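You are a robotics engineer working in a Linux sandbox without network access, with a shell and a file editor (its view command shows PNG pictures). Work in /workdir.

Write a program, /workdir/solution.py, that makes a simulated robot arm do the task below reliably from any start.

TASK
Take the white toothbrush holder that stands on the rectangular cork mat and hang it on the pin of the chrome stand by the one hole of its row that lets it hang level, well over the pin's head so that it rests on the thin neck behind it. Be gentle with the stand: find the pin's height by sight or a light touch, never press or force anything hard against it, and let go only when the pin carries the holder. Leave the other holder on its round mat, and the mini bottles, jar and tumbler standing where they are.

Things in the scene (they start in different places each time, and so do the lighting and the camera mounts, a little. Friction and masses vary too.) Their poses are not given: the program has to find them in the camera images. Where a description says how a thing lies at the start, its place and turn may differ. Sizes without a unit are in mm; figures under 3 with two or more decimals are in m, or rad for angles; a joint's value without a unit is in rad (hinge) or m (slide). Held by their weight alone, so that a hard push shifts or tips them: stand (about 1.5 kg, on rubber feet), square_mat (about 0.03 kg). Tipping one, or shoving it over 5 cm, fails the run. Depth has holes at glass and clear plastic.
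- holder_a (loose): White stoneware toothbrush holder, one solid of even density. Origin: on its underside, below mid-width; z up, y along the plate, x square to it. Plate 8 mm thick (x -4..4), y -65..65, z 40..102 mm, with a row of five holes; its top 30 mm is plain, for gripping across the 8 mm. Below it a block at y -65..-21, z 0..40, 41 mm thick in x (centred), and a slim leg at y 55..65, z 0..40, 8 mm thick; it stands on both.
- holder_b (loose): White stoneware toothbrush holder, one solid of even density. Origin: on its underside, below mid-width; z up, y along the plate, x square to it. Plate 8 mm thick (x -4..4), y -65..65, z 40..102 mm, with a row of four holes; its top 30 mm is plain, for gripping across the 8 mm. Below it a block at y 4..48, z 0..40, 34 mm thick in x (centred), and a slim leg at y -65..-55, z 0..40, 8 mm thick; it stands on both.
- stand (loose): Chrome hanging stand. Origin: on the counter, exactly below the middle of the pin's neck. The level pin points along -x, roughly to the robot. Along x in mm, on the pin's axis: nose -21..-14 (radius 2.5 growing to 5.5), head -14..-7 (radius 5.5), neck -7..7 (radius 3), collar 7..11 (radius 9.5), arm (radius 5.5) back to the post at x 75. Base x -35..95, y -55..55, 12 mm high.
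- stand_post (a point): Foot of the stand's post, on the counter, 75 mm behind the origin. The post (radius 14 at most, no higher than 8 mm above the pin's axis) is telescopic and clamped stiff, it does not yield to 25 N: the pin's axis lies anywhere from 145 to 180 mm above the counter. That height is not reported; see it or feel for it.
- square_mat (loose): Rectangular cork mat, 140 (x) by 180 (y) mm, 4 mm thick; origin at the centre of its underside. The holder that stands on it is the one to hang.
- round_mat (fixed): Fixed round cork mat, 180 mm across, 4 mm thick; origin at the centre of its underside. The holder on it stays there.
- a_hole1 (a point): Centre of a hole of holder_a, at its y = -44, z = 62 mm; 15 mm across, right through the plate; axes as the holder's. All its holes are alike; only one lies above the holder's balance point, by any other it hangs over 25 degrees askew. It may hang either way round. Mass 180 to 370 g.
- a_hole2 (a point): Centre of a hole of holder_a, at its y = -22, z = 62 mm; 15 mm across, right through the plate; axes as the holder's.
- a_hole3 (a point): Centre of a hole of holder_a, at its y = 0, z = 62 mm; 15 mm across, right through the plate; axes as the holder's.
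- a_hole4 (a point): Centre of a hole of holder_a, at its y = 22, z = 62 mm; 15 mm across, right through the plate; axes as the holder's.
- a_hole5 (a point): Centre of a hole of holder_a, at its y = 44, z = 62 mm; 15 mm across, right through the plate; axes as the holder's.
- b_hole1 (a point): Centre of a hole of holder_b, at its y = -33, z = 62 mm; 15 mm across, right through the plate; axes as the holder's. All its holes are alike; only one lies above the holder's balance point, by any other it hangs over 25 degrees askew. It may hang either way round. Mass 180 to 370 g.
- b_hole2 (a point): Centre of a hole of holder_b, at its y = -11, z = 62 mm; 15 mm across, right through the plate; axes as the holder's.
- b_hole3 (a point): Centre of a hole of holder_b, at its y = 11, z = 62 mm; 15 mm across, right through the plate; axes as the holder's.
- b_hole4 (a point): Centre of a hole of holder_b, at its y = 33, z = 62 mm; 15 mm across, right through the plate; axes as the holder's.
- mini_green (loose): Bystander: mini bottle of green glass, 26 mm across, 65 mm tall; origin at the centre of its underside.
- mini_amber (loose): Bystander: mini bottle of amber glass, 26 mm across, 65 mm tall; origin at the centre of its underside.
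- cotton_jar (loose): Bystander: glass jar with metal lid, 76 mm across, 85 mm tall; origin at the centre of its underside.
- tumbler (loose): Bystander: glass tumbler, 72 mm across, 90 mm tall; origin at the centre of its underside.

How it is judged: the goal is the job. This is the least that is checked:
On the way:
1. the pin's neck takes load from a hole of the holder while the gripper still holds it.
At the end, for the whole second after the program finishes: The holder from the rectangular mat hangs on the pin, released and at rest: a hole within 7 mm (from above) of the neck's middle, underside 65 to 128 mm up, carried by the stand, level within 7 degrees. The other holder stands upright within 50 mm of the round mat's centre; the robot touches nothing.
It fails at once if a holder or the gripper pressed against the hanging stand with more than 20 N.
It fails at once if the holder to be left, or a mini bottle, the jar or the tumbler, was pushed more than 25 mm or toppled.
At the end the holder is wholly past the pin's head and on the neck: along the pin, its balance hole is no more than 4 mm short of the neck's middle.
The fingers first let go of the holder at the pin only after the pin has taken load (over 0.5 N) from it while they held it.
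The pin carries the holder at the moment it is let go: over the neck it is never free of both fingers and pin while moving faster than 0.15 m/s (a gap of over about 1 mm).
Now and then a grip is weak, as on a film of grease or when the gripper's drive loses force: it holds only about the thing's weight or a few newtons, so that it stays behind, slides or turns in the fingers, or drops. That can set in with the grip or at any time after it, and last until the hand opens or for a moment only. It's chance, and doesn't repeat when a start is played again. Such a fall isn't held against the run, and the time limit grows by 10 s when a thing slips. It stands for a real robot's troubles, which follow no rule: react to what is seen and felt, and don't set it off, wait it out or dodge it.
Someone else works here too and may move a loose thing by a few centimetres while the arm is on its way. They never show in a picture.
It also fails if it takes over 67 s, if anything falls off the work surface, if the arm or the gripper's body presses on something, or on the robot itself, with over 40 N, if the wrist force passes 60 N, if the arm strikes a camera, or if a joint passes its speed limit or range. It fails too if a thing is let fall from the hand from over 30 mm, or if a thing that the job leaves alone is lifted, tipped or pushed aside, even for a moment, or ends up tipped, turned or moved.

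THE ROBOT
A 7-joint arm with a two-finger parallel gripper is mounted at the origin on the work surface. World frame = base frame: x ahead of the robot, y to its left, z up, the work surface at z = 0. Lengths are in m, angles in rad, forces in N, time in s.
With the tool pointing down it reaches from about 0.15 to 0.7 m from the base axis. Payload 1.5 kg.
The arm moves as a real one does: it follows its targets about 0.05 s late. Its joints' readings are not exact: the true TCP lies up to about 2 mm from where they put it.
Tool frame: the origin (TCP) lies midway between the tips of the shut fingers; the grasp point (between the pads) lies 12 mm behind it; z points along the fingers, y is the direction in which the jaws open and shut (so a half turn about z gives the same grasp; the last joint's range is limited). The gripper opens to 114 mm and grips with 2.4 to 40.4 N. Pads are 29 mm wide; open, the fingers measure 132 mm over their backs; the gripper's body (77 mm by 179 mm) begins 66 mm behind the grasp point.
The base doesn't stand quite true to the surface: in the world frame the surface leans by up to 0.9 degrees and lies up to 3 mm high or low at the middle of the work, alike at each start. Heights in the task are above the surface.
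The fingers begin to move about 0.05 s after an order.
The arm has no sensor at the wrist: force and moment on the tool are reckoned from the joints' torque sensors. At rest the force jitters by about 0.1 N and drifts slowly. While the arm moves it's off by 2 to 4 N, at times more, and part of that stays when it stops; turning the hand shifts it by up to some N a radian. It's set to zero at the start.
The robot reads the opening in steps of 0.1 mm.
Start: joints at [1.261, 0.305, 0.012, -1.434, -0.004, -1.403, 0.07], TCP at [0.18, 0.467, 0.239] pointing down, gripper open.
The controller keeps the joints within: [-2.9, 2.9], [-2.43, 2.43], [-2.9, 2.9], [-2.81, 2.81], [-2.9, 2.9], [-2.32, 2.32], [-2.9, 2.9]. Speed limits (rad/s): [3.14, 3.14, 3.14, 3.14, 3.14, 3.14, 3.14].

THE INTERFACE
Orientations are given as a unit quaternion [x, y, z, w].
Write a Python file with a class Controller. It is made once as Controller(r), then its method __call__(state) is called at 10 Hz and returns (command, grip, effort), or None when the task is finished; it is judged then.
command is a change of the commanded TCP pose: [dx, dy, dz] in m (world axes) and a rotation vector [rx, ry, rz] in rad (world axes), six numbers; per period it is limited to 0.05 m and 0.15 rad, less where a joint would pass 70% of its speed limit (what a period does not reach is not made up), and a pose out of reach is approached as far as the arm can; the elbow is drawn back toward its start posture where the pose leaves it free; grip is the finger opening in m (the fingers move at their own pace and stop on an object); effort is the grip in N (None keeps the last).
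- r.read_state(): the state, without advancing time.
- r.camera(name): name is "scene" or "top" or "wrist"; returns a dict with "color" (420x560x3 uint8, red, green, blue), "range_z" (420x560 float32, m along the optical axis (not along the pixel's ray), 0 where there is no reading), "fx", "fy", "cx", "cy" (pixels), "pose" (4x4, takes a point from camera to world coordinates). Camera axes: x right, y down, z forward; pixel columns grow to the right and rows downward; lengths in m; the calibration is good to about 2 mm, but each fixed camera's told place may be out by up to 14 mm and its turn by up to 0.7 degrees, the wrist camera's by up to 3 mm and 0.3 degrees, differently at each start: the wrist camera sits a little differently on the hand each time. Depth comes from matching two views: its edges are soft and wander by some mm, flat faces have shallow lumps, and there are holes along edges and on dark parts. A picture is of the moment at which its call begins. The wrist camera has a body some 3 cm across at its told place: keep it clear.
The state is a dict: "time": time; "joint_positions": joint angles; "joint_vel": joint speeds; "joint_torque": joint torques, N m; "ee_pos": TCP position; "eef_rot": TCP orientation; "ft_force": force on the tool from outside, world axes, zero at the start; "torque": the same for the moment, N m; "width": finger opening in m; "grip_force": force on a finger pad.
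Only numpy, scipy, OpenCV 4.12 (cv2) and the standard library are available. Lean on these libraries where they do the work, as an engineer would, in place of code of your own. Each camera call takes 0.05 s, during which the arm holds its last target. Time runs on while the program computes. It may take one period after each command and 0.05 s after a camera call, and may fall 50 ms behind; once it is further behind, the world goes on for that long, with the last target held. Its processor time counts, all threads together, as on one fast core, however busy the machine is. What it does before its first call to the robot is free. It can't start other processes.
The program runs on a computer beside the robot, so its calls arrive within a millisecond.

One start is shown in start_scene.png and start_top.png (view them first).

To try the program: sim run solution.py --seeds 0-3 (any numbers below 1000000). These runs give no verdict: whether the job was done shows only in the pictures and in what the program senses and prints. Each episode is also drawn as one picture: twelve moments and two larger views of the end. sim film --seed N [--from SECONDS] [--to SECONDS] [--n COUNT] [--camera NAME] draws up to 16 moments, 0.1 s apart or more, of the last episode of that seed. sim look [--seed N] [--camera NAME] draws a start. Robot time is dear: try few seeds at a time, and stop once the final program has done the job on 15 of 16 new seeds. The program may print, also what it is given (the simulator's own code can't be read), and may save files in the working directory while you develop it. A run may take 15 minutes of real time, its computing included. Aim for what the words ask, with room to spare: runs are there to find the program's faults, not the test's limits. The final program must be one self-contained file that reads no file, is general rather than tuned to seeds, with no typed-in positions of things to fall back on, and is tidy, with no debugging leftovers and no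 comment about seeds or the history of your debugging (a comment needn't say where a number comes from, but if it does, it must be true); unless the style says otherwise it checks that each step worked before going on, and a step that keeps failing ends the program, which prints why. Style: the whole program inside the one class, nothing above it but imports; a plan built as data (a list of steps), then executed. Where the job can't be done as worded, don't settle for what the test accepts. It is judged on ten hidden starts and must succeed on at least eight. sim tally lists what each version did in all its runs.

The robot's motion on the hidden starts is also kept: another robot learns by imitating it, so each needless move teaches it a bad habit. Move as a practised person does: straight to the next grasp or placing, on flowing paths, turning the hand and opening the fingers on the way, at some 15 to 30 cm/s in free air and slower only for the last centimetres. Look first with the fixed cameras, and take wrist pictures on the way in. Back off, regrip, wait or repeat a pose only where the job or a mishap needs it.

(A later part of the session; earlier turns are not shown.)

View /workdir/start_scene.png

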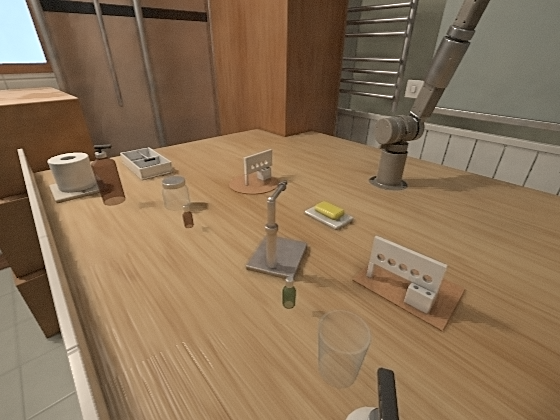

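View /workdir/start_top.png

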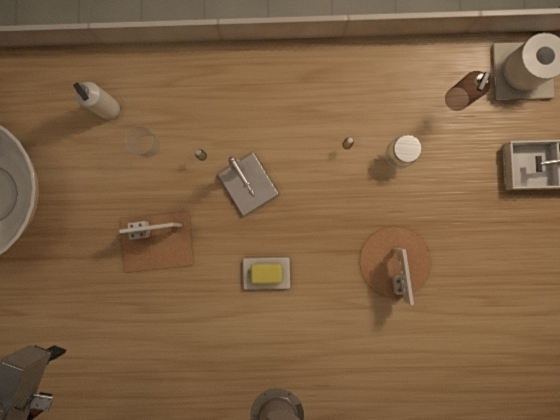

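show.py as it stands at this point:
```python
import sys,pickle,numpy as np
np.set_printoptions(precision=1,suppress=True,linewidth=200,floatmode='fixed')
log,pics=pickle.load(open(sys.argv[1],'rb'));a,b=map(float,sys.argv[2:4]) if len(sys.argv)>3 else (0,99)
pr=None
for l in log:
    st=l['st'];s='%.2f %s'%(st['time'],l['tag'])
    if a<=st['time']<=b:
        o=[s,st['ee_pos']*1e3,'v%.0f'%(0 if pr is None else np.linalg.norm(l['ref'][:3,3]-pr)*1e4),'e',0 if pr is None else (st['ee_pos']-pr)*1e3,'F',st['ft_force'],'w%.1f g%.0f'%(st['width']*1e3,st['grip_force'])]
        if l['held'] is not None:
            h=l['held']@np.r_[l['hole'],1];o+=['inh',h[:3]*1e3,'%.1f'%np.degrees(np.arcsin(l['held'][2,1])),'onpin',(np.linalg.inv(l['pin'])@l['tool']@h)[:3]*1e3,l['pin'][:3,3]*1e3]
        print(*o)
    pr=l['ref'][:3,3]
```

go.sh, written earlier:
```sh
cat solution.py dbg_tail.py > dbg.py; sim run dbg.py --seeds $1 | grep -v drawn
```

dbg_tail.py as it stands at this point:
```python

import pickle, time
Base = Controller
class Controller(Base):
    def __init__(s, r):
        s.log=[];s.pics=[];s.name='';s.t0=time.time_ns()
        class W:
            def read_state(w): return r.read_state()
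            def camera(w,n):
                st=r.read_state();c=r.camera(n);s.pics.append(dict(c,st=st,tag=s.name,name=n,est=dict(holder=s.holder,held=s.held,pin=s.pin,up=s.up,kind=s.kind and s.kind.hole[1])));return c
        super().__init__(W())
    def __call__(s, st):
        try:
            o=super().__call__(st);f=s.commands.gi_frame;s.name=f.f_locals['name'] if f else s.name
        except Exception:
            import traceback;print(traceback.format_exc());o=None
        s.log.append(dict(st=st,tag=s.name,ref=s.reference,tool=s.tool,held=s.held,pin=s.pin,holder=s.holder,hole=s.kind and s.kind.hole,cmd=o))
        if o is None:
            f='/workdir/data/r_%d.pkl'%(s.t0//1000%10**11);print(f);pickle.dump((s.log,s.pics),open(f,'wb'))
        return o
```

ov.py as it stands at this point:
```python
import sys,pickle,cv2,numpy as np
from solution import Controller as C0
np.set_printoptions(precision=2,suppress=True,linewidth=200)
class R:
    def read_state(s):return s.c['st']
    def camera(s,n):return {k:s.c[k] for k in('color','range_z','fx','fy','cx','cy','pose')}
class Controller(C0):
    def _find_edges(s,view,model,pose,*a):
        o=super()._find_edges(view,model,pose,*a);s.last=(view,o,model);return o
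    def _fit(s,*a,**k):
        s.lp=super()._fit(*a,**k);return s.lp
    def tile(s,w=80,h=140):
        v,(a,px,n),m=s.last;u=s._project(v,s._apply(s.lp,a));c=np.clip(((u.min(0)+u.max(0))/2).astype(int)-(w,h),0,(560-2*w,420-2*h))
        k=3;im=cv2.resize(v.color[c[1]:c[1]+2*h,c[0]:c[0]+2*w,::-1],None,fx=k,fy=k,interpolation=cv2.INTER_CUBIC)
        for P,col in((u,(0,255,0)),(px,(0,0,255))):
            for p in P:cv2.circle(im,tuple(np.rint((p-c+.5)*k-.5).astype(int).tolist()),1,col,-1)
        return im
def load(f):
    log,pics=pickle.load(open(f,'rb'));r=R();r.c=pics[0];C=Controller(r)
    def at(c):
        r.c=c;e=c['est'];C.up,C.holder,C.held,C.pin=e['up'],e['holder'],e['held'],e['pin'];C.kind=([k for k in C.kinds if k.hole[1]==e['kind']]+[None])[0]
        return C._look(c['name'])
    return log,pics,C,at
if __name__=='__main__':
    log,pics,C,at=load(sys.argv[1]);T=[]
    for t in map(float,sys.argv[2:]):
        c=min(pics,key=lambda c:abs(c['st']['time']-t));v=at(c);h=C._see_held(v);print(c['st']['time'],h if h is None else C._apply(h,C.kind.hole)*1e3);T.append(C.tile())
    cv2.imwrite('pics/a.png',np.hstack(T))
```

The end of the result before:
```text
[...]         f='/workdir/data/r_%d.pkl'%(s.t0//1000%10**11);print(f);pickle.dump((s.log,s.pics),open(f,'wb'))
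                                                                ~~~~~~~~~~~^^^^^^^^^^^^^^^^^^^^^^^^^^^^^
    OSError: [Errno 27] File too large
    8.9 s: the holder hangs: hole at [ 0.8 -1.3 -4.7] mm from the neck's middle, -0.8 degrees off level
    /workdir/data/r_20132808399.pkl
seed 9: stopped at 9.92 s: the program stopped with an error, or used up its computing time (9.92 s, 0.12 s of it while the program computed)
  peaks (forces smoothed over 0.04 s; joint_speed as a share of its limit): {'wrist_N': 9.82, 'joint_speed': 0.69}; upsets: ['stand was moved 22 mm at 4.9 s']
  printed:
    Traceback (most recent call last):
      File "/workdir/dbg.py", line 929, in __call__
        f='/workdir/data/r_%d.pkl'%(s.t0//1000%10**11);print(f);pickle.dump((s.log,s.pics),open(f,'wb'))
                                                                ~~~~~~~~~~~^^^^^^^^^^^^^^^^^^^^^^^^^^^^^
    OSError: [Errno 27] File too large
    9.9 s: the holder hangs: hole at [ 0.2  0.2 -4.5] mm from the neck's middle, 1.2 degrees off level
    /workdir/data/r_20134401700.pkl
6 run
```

```bash
cd /workdir; rm data/r_200* data/r_201*; python3 - <<'E'
s=open('dbg_tail.py').read()
s=s.replace("pickle.dump((s.log,s.pics),open(f,'wb'))","pickle.dump((s.log,None),open(f,'wb'))\n            for i in range(0,len(s.pics),15): pickle.dump(s.pics[i:i+15],open(f+'.%03d'%i,'wb'))")
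open('dbg_tail.py','w').write(s)
s=open('ov.py').read()
s=s.replace("log,pics=pickle.load(open(f,'rb'));","import glob;log,pics=pickle.load(open(f,'rb'));pics=pics or sum((pickle.load(open(g,'rb')) for g in sorted(glob.glob(f+'.*'))),[]);")
open('ov.py','w').write(s)
E
sh go.sh 4,8 | tee out.txt; for f in $(grep -o 'data/r_.*pkl' out.txt); do python3 show.py $f 0 10.5 | cut -c1-175; done
```

```text
seed 4: ran (17.36 s, 0.26 s of it while the program computed)
  peaks (forces smoothed over 0.04 s; joint_speed as a share of its limit): {'wrist_N': 11.78, 'joint_speed': 0.42}
  printed:
    10.0 s: carry: the wrist camera does not find its mark
    16.0 s: the holder hangs: hole at [ 0.3  0.7 -4.5] mm from the neck's middle, 0.9 degrees off level
    /workdir/data/r_20189014758.pkl
seed 8: ran (10.22 s, 0.12 s of it while the program computed)
  peaks (forces smoothed over 0.04 s; joint_speed as a share of its limit): {'wrist_N': 8.03, 'joint_speed': 0.84}
  printed:
    8.9 s: the holder hangs: hole at [ 1.1 -1.5 -4.7] mm from the neck's middle, -0.8 degrees off level
    /workdir/data/r_20189264991.pkl
2 run
0.00 survey [177.4 465.5 236.5] v0 e 0 F [0.0 0.0 0.0] w114.2 g0
0.10 reach [177.6 465.5 236.5] v135 e [ 0.2 -0.1  0.0] F [ 1.1 -0.2 -0.0] w111.8 g0
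0.56 reach [177.4 461.0 236.9] v150 e [-5.8  7.7  0.6] F [-0.3  2.1 -1.0] w61.7 g0
0.66 reach [186.2 448.1 237.8] v210 e [-3.4  8.3  1.8] F [2.2 2.7 0.3] w52.1 g0
0.76 reach [195.7 430.8 237.6] v260 e [-2.9 10.1  2.0] F [ 1.1  1.3 -1.0] w50.3 g0
0.86 reach [204.9 409.9 237.1] v260 e [-4.8 12.6  2.0] F [ 0.9  1.9 -0.5] w50.1 g0
0.96 reach [217.0 385.7 236.6] v260 e [-3.8 11.9  2.1] F [1.3 1.6 0.8] w50.0 g0
1.06 reach [228.9 361.5 236.0] v260 e [-3.0 11.3  2.0] F [ 2.3  1.6 -0.9] w50.0 g0
1.16 reach [240.5 337.4 235.3] v260 e [-2.5 10.6  1.8] F [2.2 0.7 0.6] w50.0 g0
1.26 reach [251.0 313.9 234.5] v260 e [-3.1 10.6  1.7] F [ 1.1  2.5 -1.2] w50.0 g0
1.36 reach [261.7 290.4 233.7] v260 e [-3.5 10.6  1.5] F [2.1 1.8 0.3] w50.0 g0
1.46 reach [272.4 267.0 232.9] v260 e [-4.0 10.7  1.4] F [1.0 1.1 0.6] w50.0 g0
1.56 reach [283.1 243.6 232.1] v260 e [-4.3 10.8  1.3] F [ 0.5  0.6 -0.1] w50.0 g0
1.66 reach [294.1 220.2 231.3] v260 e [-4.5 10.9  1.2] F [2.9 0.4 0.1] w50.0 g0
1.76 reach [305.0 196.8 230.5] v260 e [-4.7 11.0  1.1] F [-0.0 -0.3 -0.3] w50.0 g0
1.86 reach [316.0 173.4 229.7] v260 e [-4.8 11.1  1.0] F [1.3 0.8 0.2] w50.0 g0
1.96 reach [327.0 149.9 229.5] v260 e [-4.9 11.1  1.6] F [1.4 1.2 0.3] w50.0 g0
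2.06 reach [336.4 126.0 227.9] v260 e [-6.6 10.7  0.9] F [1.6 0.9 0.4] w50.0 g0
2.16 reach [345.5 102.4 226.3] v260 e [-8.6 10.5  0.2] F [0.5 2.1 1.1] w50.0 g0
2.26 reach [356.6  79.3 225.4] v260 e [-8.6 11.0  0.2] F [ 1.3 -0.2 -1.1] w50.0 g0
2.36 reach [368.7  56.6 224.5] v260 e [-7.6 11.7  0.3] F [1.7 1.6 0.5] w50.0 g0
2.46 reach [380.4  33.7 223.6] v260 e [-7.0 12.3  0.4] F [ 1.4  1.3 -0.6] w50.0 g0
2.56 reach [391.4  10.5 222.6] v260 e [-7.1 12.6  0.6] F [ 2.8  0.8 -0.2] w50.0 g0
2.66 reach [402.9 -12.6 221.5] v260 e [-6.7 13.0  0.7] F [0.4 0.1 1.0] w50.0 g0
2.76 reach [414.5 -35.8 220.4] v260 e [-6.3 13.3  0.8] F [1.9 1.7 0.2] w50.0 g0
2.86 reach [425.5 -60.0 219.4] v260 e [-6.3 12.5  1.1] F [ 1.3 -0.1 -1.1] w50.0 g0
2.96 reach [436.2 -83.8 218.2] v260 e [-6.7 12.2  1.3] F [1.8 0.5 0.1] w50.0 g0
3.06 reach [ 447.4 -107.0  216.8] v260 e [-6.6 12.5  1.5] F [ 2.1  1.4 -0.3] w50.0 g0
3.16 reach [ 458.5 -130.2  215.3] v260 e [-6.6 12.7  1.6] F [ 0.8  2.0 -1.5] w50.0 g0
3.26 reach [ 469.6 -153.5  213.7] v260 e [-6.6 12.9  1.7] F [2.9 1.1 0.6] w50.0 g0
3.36 reach [ 480.8 -176.7  211.9] v260 e [-6.5 13.1  1.9] F [ 1.5  0.3 -0.7] w50.0 g0
3.46 reach [ 491.9 -199.9  209.9] v260 e [-6.5 13.3  2.1] F [2.3 2.0 0.2] w50.0 g0
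3.56 reach [ 503.0 -223.2  207.7] v260 e [-6.4 13.4  2.3] F [2.3 1.4 0.3] w50.0 g0
3.66 reach [ 514.3 -246.2  205.2] v390 e [-6.2 13.8  2.4] F [ 1.4  2.2 -0.1] w50.0 g0
3.81 reach [ 530.1 -272.7  203.0] v353 e [-6.9 22.3  5.3] F [3.3 5.8 1.3] w50.0 g0
3.96 reach [ 543.2 -310.8  197.5] v389 e [-8.7 15.6  6.1] F [0.7 0.5 3.3] w50.0 g0
4.11 reach [ 560.9 -342.6  189.2] v224 e [-7.6 17.0  9.1] F [ 1.5 -0.4  4.0] w50.0 g0
4.26 reach [ 564.7 -366.9  171.9] v153 e [-5.4 -5.2 14.0] F [ 0.1 -1.8  2.6] w50.0 g0
4.41 reach [ 574.0 -359.1  152.6] v220 e [3.0 3.8 9.9] F [1.9 3.0 2.3] w50.0 g0
4.56 reach [ 575.3 -361.6  133.8] v149 e [ 3.6  1.9 13.2] F [1.0 1.6 2.3] w50.0 g0
4.71 reach [ 575.4 -361.9  113.6] v101 e [3.3 1.9 7.9] F [2.8 1.5 1.9] w50.0 g0
4.86 reach [ 574.7 -362.7  100.2] v45 e [2.5 1.5 4.5] F [2.7 0.9 1.2] w50.0 g0
4.96 reach [ 572.7 -362.0   91.8] v35 e [0.4 2.3 0.6] F [ 1.1 -0.2  0.6] w50.0 g0
5.06 reach [ 574.5 -364.2   87.8] v28 e [2.1 0.2 0.1] F [1.1 0.8 0.1] w50.0 g0
5.16 reach [ 573.4 -364.0   84.9] v8 e [ 0.9  0.5 -0.0] F [ 2.0  0.9 -0.4] w50.0 g0
5.26 grip [ 572.5 -363.6   82.7] v0 e [ 0.0  0.9 -1.3] F [ 2.0 -0.5  1.7] w50.0 g0
5.36 grip [ 573.1 -364.2   81.6] v0 e [ 0.7  0.3 -2.5] F [ 1.6  0.8 -0.1] w47.5 g0
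5.46 grip [ 572.9 -364.1   80.6] v0 e [ 0.4  0.4 -3.5] F [2.1 1.2 1.4] w37.7 g0
5.56 grip [ 572.6 -364.0   79.6] v0 e [ 0.1  0.5 -4.5] F [1.6 1.3 0.1] w26.6 g0
5.66 grip [ 572.5 -364.0   80.0] v0 e [ 0.1  0.5 -4.1] F [ 0.9  1.2 -0.8] w15.4 g0
5.76 carry [ 572.8 -364.1   81.0] v135 e [ 0.4  0.4 -3.1] F [ 1.1  1.3 -2.5] w7.9 g40 inh [-0.5  0.3 17.0] 0.0 onpin [ -45.8 -487.7  -92.5] [618.9 122.5 159.4]
5.96 carry [ 571.3 -362.3   85.4] v268 e [ -1.0   1.2 -12.1] F [ 2.4  0.3 -4.6] w7.9 g40 inh [-0.5  0.3 17.0] 0.0 onpin [ -47.4 -485.8  -88.1] [618.9 122.5 159.4]
6.11 carry [ 570.3 -361.1  105.8] v386 e [ -0.7  -7.0 -16.8] F [ 4.0 -0.2 -5.0] w7.9 g40 inh [-0.4  0.4 17.1] 0.1 onpin [ -48.1 -484.4  -67.8] [618.9 122.5 159.4]
6.26 carry [ 568.2 -351.0  134.9] v389 e [  0.8 -25.4 -13.6] F [ 2.1 -6.6 -4.2] w7.9 g40 inh [-0.6  0.3 17.1] 0.0 onpin [ -50.1 -474.7  -38.7] [618.9 122.5 159.4]
6.41 carry [ 571.0 -312.8  157.4] v390 e [  8.0 -23.0  -5.5] F [ 6.3 -3.7 -3.5] w7.9 g40 inh [-0.6  0.5 17.1] 0.1 onpin [ -46.8 -436.3  -16.4] [618.9 122.5 159.4]
6.56 carry [ 567.4 -275.7  168.1] v390 e [  9.0 -23.9  -2.3] F [ 6.2 -2.9 -2.5] w7.9 g40 inh [-0.7  0.7 17.0] 0.1 onpin [ -50.3 -399.3   -5.8] [618.9 122.5 159.4]
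6.71 carry [ 563.4 -236.9  173.4] v390 e [  9.7 -23.6  -0.4] F [ 8.7 -3.2 -1.9] w7.9 g40 inh [-0.7  0.7 17.0] 0.1 onpin [ -54.3 -360.5   -0.8] [618.9 122.5 159.4]
6.86 carry [ 559.2 -198.3  175.2] v390 e [ 10.2 -23.7   0.6] F [ 6.9 -3.4 -3.0] w7.9 g40 inh [-0.7  0.7 17.0] 0.1 onpin [ -58.4 -321.8    0.8] [618.9 122.5 159.4]
7.01 carry [ 554.6 -159.5  175.3] v390 e [ 10.1 -23.6   0.5] F [ 6.2 -2.6 -1.5] w7.9 g40 inh [-0.8  0.7 17.0] 0.1 onpin [ -63.0 -283.0    0.7] [618.9 122.5 159.4]
7.16 carry [ 550.2 -119.9  175.1] v390 e [ 10.0 -22.8   0.2] F [ 7.7 -2.8 -3.1] w7.9 g40 inh [-0.8  0.8 16.9] 0.0 onpin [ -67.3 -243.4    0.4] [618.9 122.5 159.4]
7.31 carry [545.8 -80.2 174.9] v390 e [  9.6 -21.9  -0.2] F [ 7.2 -2.5 -1.6] w7.9 g40 inh [-0.7  1.0 16.9] 0.1 onpin [ -71.6 -203.7   -0.0] [618.9 122.5 159.4]
7.46 carry [541.2 -40.5 174.8] v390 e [  8.6 -21.0  -0.5] F [ 6.3 -2.3 -2.3] w7.9 g40 inh [-0.8  0.8 16.8] -0.0 onpin [ -76.4 -163.9   -0.2] [618.9 122.5 159.4]
7.61 carry [536.7  -1.0 174.7] v390 e [  6.9 -20.5  -0.7] F [ 5.9 -1.4 -2.8] w7.9 g40 inh [-0.7  0.7 16.9] 0.1 onpin [ -81.0 -124.3   -0.7] [618.9 122.5 159.4]
7.76 carry [531.6  38.6 175.1] v277 e [  3.2 -19.8  -0.6] F [ 4.4 -2.2 -2.8] w7.9 g40 inh [-0.8  0.8 16.8] -0.0 onpin [-86.2 -84.7  -0.4] [618.9 122.5 159.4]
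7.91 carry [527.3  74.8 175.5] v185 e [ -2.2 -11.2  -0.4] F [ 2.0 -1.2 -0.7] w7.9 g40 inh [-0.8  0.7 16.8] 0.0 onpin [-90.8 -48.5  -0.3] [618.9 122.5 159.4]
8.06 carry [530.3  96.7 176.8] v124 e [-2.5 -7.6  0.9] F [ 2.7 -2.1 -2.7] w7.9 g40 inh [-0.9  0.6 16.8] -0.1 onpin [-87.9 -26.7   1.0] [618.9 122.5 159.4]
8.21 carry [533.4 110.7 176.3] v83 e [-4.2 -5.0  0.3] F [ 2.6 -0.2 -1.8] w7.9 g40 inh [-0.9  0.5 16.8] -0.1 onpin [-84.9 -12.6   0.4] [618.9 122.5 159.4]
8.36 carry [539.5 118.8 175.6] v33 e [-3.9 -2.8 -0.4] F [ 2.2 -0.4 -2.6] w7.9 g40 inh [-0.9  0.6 16.8] -0.0 onpin [-78.8  -4.5  -0.4] [618.9 122.5 159.4]
8.51 carry [545.0 122.4 175.0] v1 e [-1.4 -0.5 -1.0] F [ 2.1  1.0 -2.6] w7.9 g40 inh [-0.9  0.5 16.9] 0.1 onpin [-73.3  -0.9  -1.1] [618.9 122.5 159.4]
8.66 carry [546.2 122.3 174.7] v0 e [-0.1 -0.7 -1.4] F [ 2.4 -1.7 -2.4] w7.9 g40 inh [-1.0  0.6 16.9] 0.0 onpin [-72.1  -1.2  -1.4] [618.9 122.5 159.4]
8.81 carry [545.9 123.7 175.0] v0 e [-0.5  0.7 -1.1] F [ 1.7 -0.9 -2.4] w7.9 g40 inh [-1.0  0.6 16.8] -0.0 onpin [-72.4   0.2  -1.1] [618.9 122.5 159.4]
8.96 carry [546.0 123.1 175.2] v1 e [-0.4  0.1 -0.8] F [ 2.0 -1.2 -2.0] w7.9 g40 inh [-0.9  0.9 16.9] 0.1 onpin [-72.0  -0.3  -0.9] [618.9 122.5 159.4]
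9.11 carry [546.0 122.5 175.4] v1 e [-0.3 -0.5 -0.7] F [ 2.1 -0.4 -2.1] w7.9 g40 inh [-1.0  0.9 16.8] 0.0 onpin [-72.0  -1.0  -0.6] [618.9 122.5 159.4]
9.26 carry [545.8 122.6 175.5] v1 e [-0.3 -0.5 -0.6] F [ 1.7  0.2 -1.8] w7.9 g40 inh [-1.0  0.9 16.8] -0.0 onpin [-72.1  -1.0  -0.6] [618.9 122.5 159.4]
9.41 carry [545.7 122.6 175.5] v0 e [-0.4 -0.4 -0.5] F [ 1.3  0.1 -1.8] w7.9 g40 inh [-0.9  0.9 16.9] 0.1 onpin [-72.3  -0.9  -0.6] [618.9 122.5 159.4]
9.56 carry [545.8 122.6 175.5] v1 e [-0.3 -0.4 -0.6] F [ 1.8 -0.5 -1.7] w7.9 g40 inh [-1.0  1.0 16.8] 0.0 onpin [-72.1  -0.9  -0.5] [618.9 122.5 159.4]
9.71 carry [545.7 122.8 175.5] v1 e [-0.3 -0.3 -0.6] F [ 2.7 -0.9 -2.1] w7.9 g40 inh [-0.9  1.1 16.9] 0.1 onpin [-72.1  -0.7  -0.6] [618.9 122.5 159.4]
9.86 carry [545.7 122.7 175.6] v0 e [-0.2 -0.4 -0.5] F [ 2.8 -1.0 -2.3] w7.9 g40 inh [-1.0  1.0 16.9] 0.1 onpin [-72.1  -0.8  -0.5] [618.9 122.5 159.4]
10.01 look_for_pin [545.6 122.8 175.7] v135 e [-0.3 -0.3 -0.4] F [ 2.5 -0.5 -2.7] w7.9 g40 inh [-1.0  1.1 16.9] 0.1 onpin [-72.2  -0.7  -0.4] [618.9 122.5 159.4]
10.16 look_for_pin [544.2 122.5 180.2] v122 e [-1.7 -0.5 -9.4] F [ 0.9  0.6 -3.1] w7.9 g40 inh [-1.0  1.1 16.9] 0.1 onpin [-73.8  -1.0   4.0] [618.9 122.5 159.4]
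10.26 look_for_pin [543.9 121.6 192.2] v95 e [-2.0 -1.3 -9.6] F [ 0.8 -0.8 -1.7] w7.9 g40 inh [-1.0  1.1 16.9] 0.1 onpin [-74.1  -1.9  16.1] [618.9 122.5 159.4]
10.36 look_for_pin [545.5 122.2 203.6] v74 e [-0.3 -0.6 -7.8] F [ 1.8 -0.1 -3.3] w7.9 g40 inh [-1.0  1.1 16.9] 0.1 onpin [-72.3  -1.2  27.4] [618.9 122.5 159.4]
10.46 look_for_pin [547.0 123.4 213.1] v58 e [ 1.2  0.6 -5.7] F [ 3.0  0.6 -1.2] w7.9 g40 inh [-1.0  1.1 16.9] 0.1 onpin [-70.7   0.1  37.0] [618.9 122.5 159.4]
0.00 survey [177.4 465.5 236.5] v0 e 0 F [0.0 0.0 0.0] w114.2 g0
0.10 reach [177.6 465.5 236.5] v135 e [ 0.2 -0.1  0.0] F [-0.0 -0.4 -0.3] w111.8 g0
0.47 reach [178.6 465.0 236.7] v150 e [-11.0   5.3   0.1] F [-3.2  2.7 -2.2] w72.1 g0
0.57 reach [194.8 458.0 237.4] v210 e [-8.4  4.6  0.9] F [-0.5  2.1  1.0] w60.8 g0
0.67 reach [211.2 450.9 237.6] v260 e [-11.0   6.6   1.5] F [0.6 1.3 1.4] w51.8 g0
0.77 reach [232.0 441.4 237.4] v260 e [-13.6   8.3   2.2] F [-0.1  2.4  0.0] w50.2 g0
0.87 reach [256.4 429.3 237.4] v260 e [-12.6   7.3   3.6] F [ 1.0  0.5 -0.8] w50.0 g0
0.97 reach [280.5 416.4 235.8] v303 e [-12.0   5.4   4.2] F [1.3 0.9 0.9] w50.0 g0
1.12 reach [303.5 402.4 232.1] v302 e [-16.0   4.3   4.6] F [0.0 0.9 0.9] w50.0 g0
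1.27 reach [332.2 388.1 226.3] v311 e [-13.9   2.6   5.8] F [-0.9  1.5 -1.4] w50.0 g0
1.42 reach [357.3 378.3 216.6] v299 e [-11.5   7.1  11.8] F [ 2.5 -1.9  1.2] w50.0 g0
1.57 reach [377.4 366.2 195.0] v303 e [ 4.8 -1.7 19.7] F [ 2.2 -0.4  2.2] w50.0 g0
1.72 reach [373.9 372.7 163.7] v212 e [ 1.5  5.2 18.8] F [5.6 2.0 1.8] w50.0 g0
1.87 reach [374.8 371.2 137.3] v141 e [ 2.4  3.9 13.5] F [ 4.0  4.0 -0.4] w50.0 g0
2.02 reach [375.4 369.4 119.1] v94 e [3.0 2.3 9.5] F [3.6 1.2 0.5] w50.0 g0
2.17 reach [374.8 368.1 106.6] v42 e [2.3 1.1 6.4] F [ 2.9  0.1 -0.2] w50.0 g0
2.27 reach [373.0 366.7  98.9] v33 e [ 0.6 -0.2  2.9] F [ 2.5  1.3 -1.4] w50.0 g0
2.37 reach [373.6 367.6  94.8] v26 e [1.1 0.6 2.0] F [2.1 0.8 1.0] w50.0 g0
2.47 grip [374.0 368.4  91.8] v0 e [1.5 1.5 1.6] F [2.2 0.8 0.3] w50.0 g0
2.57 grip [373.1 367.5  90.2] v0 e [0.6 0.6 0.0] F [1.6 0.7 0.3] w47.5 g0
2.67 grip [373.0 367.2  90.2] v0 e [0.5 0.3 0.0] F [ 1.7 -0.7  0.4] w37.7 g0
2.77 grip [373.0 367.2  90.2] v0 e [0.5 0.3 0.1] F [ 1.7 -1.0  0.5] w26.6 g0
2.87 grip [372.9 367.2  90.2] v0 e [0.5 0.3 0.1] F [ 1.9 -0.8  0.3] w15.4 g0
2.97 carry [372.9 367.2  90.3] v135 e [0.4 0.3 0.1] F [ 2.9 -0.5 -0.3] w7.9 g40 inh [ 0.3 -0.5 20.3] 0.5 onpin [-141.4  387.9 -116.7] [563.3   1.1 186.1]
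3.17 carry [370.6 365.1  92.2] v269 e [ -2.0  -1.1 -11.4] F [ 3.3  1.9 -5.8] w7.9 g40 inh [ 0.3 -0.6 20.3] 0.4 onpin [-144.2  386.1 -114.7] [563.3   1.1 186.1]
3.32 carry [369.9 363.2 110.4] v387 e [ -4.1   3.1 -19.4] F [ 4.1  0.8 -4.5] w7.9 g40 inh [ 0.2 -0.7 20.3] 0.4 onpin [-145.0  384.3  -96.5] [563.3   1.1 186.1]
3.47 carry [371.9 354.9 140.7] v388 e [ -7.5  15.6 -21.3] F [ 0.3  3.4 -5.8] w7.9 g40 inh [ 0.3 -0.8 20.3] 0.4 onpin [-144.1  376.1  -66.2] [563.3   1.1 186.1]
3.62 carry [385.5 327.6 170.0] v389 e [ -2.2  19.4 -13.7] F [ 4.0  6.4 -4.3] w7.9 g40 inh [ 0.4 -0.9 20.3] 0.4 onpin [-133.8  347.6  -36.9] [563.3   1.1 186.1]
3.77 carry [397.1 296.9 189.2] v390 e [-0.2 24.2 -7.3] F [ 4.3  7.2 -2.0] w7.9 g40 inh [ 0.4 -0.9 20.3] 0.6 onpin [-126.1  315.8  -17.6] [563.3   1.1 186.1]
3.92 carry [409.1 257.1 199.7] v390 e [ 1.7 21.4 -3.5] F [ 7.4  4.7 -3.2] w7.9 g40 inh [ 0.3 -0.8 20.2] 0.4 onpin [-119.3  274.6   -6.9] [563.3   1.1 186.1]
4.07 carry [417.3 220.5 204.1] v390 e [-0.3 22.3 -1.9] F [ 4.2  5.4 -3.9] w7.9 g40 inh [ 0.4 -0.5 20.2] 0.4 onpin [-115.8  237.4   -2.3] [563.3   1.1 186.1]
4.22 carry [426.5 179.9 205.8] v390 e [-1.4 19.4 -0.5] F [ 1.6  3.8 -3.4] w7.9 g40 inh [ 0.4 -0.5 20.2] 0.3 onpin [-112.0  195.9   -0.5] [563.3   1.1 186.1]
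4.37 carry [434.4 142.4 205.8] v390 e [-4.2 19.4 -0.3] F [-0.5  3.5 -3.6] w7.9 g40 inh [ 0.5 -0.4 20.2] 0.5 onpin [-109.2  157.8   -0.4] [563.3   1.1 186.1]
4.52 carry [442.6 103.2 206.4] v388 e [-7.3 17.5  0.4] F [-1.0  2.7 -2.8] w7.9 g40 inh [ 0.5 -0.5 20.2] 0.4 onpin [-106.5  117.7    0.4] [563.3   1.1 186.1]
4.67 carry [453.8  66.2 206.7] v260 e [-8.6 17.2  0.8] F [ 0.0  2.1 -2.5] w7.9 g40 inh [ 0.5 -0.4 20.2] 0.4 onpin [-100.3   79.6    0.8] [563.3   1.1 186.1]
4.82 carry [463.7  31.3 207.0] v279 e [-8.1  6.5  1.1] F [-0.5  1.3 -3.4] w7.9 g40 inh [ 0.5 -0.5 20.2] 0.4 onpin [-94.2  37.2   8.1] [561.4   6.7 179.2]
4.97 carry [475.0  17.2 204.9] v135 e [-10.5  16.6   2.2] F [-3.4  6.1 -3.2] w7.9 g40 inh [ 0.5 -0.6 20.2] 0.4 onpin [-85.0  21.9   6.0] [561.4   6.8 179.2]
5.12 carry [486.6  -9.7 203.1] v101 e [-11.7  -6.2   2.1] F [-3.5 -1.8 -2.7] w7.9 g40 inh [ 0.5 -0.1 20.2] 0.4 onpin [-76.5  -6.9   4.3] [561.3   7.2 179.2]
5.27 carry [499.5   1.6 200.7] v117 e [-8.6  2.8  0.5] F [-3.5  1.5 -3.6] w7.9 g40 inh [ 0.6 -0.2 20.3] 0.5 onpin [-62.2   2.9   1.7] [561.2   7.1 179.1]
5.42 carry [511.0   1.4 200.1] v79 e [-8.6  0.7  0.4] F [-2.6  0.5 -1.3] w7.9 g40 inh [ 0.5 -0.2 20.2] 0.4 onpin [-50.9   1.0   1.1] [561.3   7.3 179.2]
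5.57 carry [520.9   2.5 199.6] v25 e [-6.4  0.5  0.1] F [-2.7  2.3 -3.5] w7.9 g40 inh [ 0.5 -0.1 20.2] 0.5 onpin [-40.9   0.9   0.5] [561.4   7.4 179.2]
5.72 thread [527.7   2.7 199.4] v40 e [-2.1  0.2  0.0] F [-0.6 -0.1 -2.4] w7.9 g40 inh [ 0.5 -0.1 20.2] 0.5 onpin [-34.1   0.2   0.2] [561.4   7.4 179.2]
5.82 thread [532.9   2.6 199.0] v38 e [-0.7 -0.7 -0.3] F [ 1.4 -0.7 -2.3] w7.9 g40 inh [ 0.5 -0.0 20.2] 0.4 onpin [-28.6  -0.7  -0.3] [561.3   7.4 179.2]
5.97 thread [534.9   3.4 199.2] v39 e [-2.5 -0.5 -0.1] F [ 0.2  0.0 -1.9] w7.9 g40 inh [ 0.4  0.0 20.3] 0.4 onpin [-26.5  -0.3  -0.1] [561.2   7.4 179.3]
6.12 thread [540.6   3.4 199.4] v40 e [-0.6 -1.1  0.0] F [ 2.9 -1.4 -2.0] w7.9 g40 inh [ 0.3 -0.1 20.3] 0.4 onpin [-20.7  -1.1   0.1] [561.1   7.4 179.2]
6.27 thread [543.6   4.6 199.2] v41 e [-1.6 -0.5 -0.2] F [ 0.1  0.5 -3.2] w7.9 g40 inh [ 0.2  0.1 20.2] 0.3 onpin [-17.8  -0.4  -0.1] [561.4   7.4 179.2]
6.42 thread [549.1   5.1 199.4] v41 e [-0.2 -0.6 -0.0] F [ 1.6 -0.6 -2.6] w7.9 g40 inh [ 0.3  0.0 20.2] 0.3 onpin [-12.2  -0.8   0.0] [561.4   7.6 179.3]
6.57 thread [551.5   5.5 199.1] v39 e [-1.8 -0.8 -0.3] F [ 0.2 -0.4 -2.4] w7.9 g40 inh [ 0.4  0.1 20.3] 0.4 onpin [-9.8 -0.4 -0.3] [561.4   7.6 179.3]
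6.72 thread [556.4   6.1 199.5] v42 e [-0.8 -0.6 -0.0] F [ 2.1  0.2 -2.5] w7.9 g40 inh [ 0.4 -0.1 20.2] 0.4 onpin [-5.0 -0.4  0.0] [561.4   7.6 179.3]
6.87 seat [560.7   6.7 199.4] v15 e [-0.6 -0.5 -0.1] F [ 2.9  0.5 -2.9] w7.9 g40 inh [ 0.5 -0.1 20.3] 0.4 onpin [-0.7 -0.4 -0.1] [561.4   7.6 179.3]
7.02 seat [563.4   6.9 198.9] v15 e [ 2.0 -0.3  0.9] F [ 1.3  1.7 -3.1] w7.9 g40 inh [ 0.5 -0.2 20.2] 0.4 onpin [ 1.9 -0.6 -0.6] [561.4   7.6 179.3]
7.17 seat [564.1   6.8 198.6] v5 e [ 2.7 -0.3  2.0] F [ 2.1  0.0 -1.6] w7.9 g40 inh [ 0.5 -0.2 20.2] 0.4 onpin [ 2.6 -0.7 -0.9] [561.4   7.6 179.3]
7.32 seat [563.6   6.9 196.9] v5 e [ 2.1 -0.3  0.8] F [ 2.0  0.0 -3.2] w7.9 g40 inh [ 0.5 -0.2 20.2] 0.4 onpin [ 2.1 -0.6 -2.6] [561.4   7.6 179.3]
7.47 seat [563.1   6.8 195.4] v5 e [ 1.6 -0.4 -0.2] F [ 2.1  0.6 -1.6] w7.9 g40 inh [ 0.5 -0.3 20.3] 0.4 onpin [ 1.5 -0.6 -4.2] [561.4   7.6 179.3]
7.62 release [563.1   6.9 194.9] v0 e [ 1.6 -0.3 -0.2] F [1.8 1.1 2.7] w7.9 g40 inh [ 0.4 -0.3 20.2] 0.3 onpin [ 1.4 -0.7 -4.6] [561.4   7.6 179.3]
7.77 release [563.7   6.7 194.1] v0 e [ 2.2 -0.5 -1.0] F [1.4 1.0 0.0] w10.3 g0 inh [ 0.4 -0.3 20.2] 0.3 onpin [ 2.0 -0.9 -5.4] [561.4   7.6 179.3]
7.87 release [564.0   6.6 193.5] v60 e [ 2.5 -0.5 -1.6] F [2.1 0.1 0.7] w20.1 g0 inh [ 0.4 -0.3 20.2] 0.3 onpin [ 2.4 -1.0 -6.0] [561.4   7.6 179.3]
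7.97 release [562.1   6.7 194.9] v120 e [ 0.7 -0.5 -6.1] F [ 2.0 -0.1 -0.2] w31.0 g0 inh [ 0.4 -0.3 20.2] 0.3 onpin [ 0.4 -0.7 -4.5] [561.4   7.6 179.3]
8.07 release [559.0   6.5 203.9] v112 e [-2.4 -0.6 -9.1] F [-0.1 -1.1 -0.3] w34.5 g0 inh [ 0.4 -0.3 20.2] 0.3 onpin [-2.8 -0.4  4.5] [561.4   7.6 179.3]
8.17 release [562.4   6.6 218.0] v88 e [ 1.1 -0.5 -6.3] F [ 2.0  0.4 -0.1] w35.0 g0 inh [ 0.4 -0.3 20.2] 0.3 onpin [ 0.9 -0.7 18.5] [561.4   7.6 179.3]
8.27 release [562.5   6.7 229.1] v68 e [ 1.3 -0.3 -4.0] F [ 2.5  0.6 -0.3] w35.0 g0 inh [ 0.4 -0.3 20.2] 0.3 onpin [ 1.2 -0.6 29.6] [561.4   7.6 179.3]
8.37 release [561.5   6.7 236.9] v53 e [ 0.3 -0.2 -2.9] F [ 1.9  1.3 -0.9] w35.0 g0 inh [ 0.4 -0.3 20.2] 0.3 onpin [ 0.1 -0.4 37.5] [561.4   7.6 179.3]
8.47 release [560.7   6.7 242.9] v42 e [-0.4 -0.2 -2.3] F [ 1.0  1.4 -0.0] w35.0 g0 inh [ 0.4 -0.3 20.2] 0.3 onpin [-0.6 -0.3 43.4] [561.4   7.6 179.3]
8.57 release [561.2   6.8 247.5] v32 e [ 0.1 -0.1 -1.9] F [ 0.8 -0.9 -1.2] w35.0 g0 inh [ 0.4 -0.3 20.2] 0.3 onpin [-0.0 -0.2 48.1] [561.4   7.6 179.3]
8.67 release [561.5   6.8 251.1] v25 e [ 0.4 -0.1 -1.5] F [ 2.0  1.3 -1.0] w35.0 g0 inh [ 0.4 -0.3 20.2] 0.3 onpin [ 0.2 -0.2 51.6] [561.4   7.6 179.3]
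8.77 inspect [561.6   6.8 253.9] v0 e [ 0.5 -0.0 -1.2] F [ 1.4  1.2 -0.4] w35.0 g0 inh [ 0.4 -0.3 20.2] 0.3 onpin [ 0.4 -0.2 54.4] [561.4   7.6 179.3]
8.87 inspect [561.7   6.8 255.2] v0 e [ 0.6 -0.1  0.1] F [ 1.7  2.1 -0.4] w35.0 g0 inh [-0.3  0.3 80.6] 1.2 onpin [ 1.1 -1.5 -4.7] [561.4   7.6 179.3]
```

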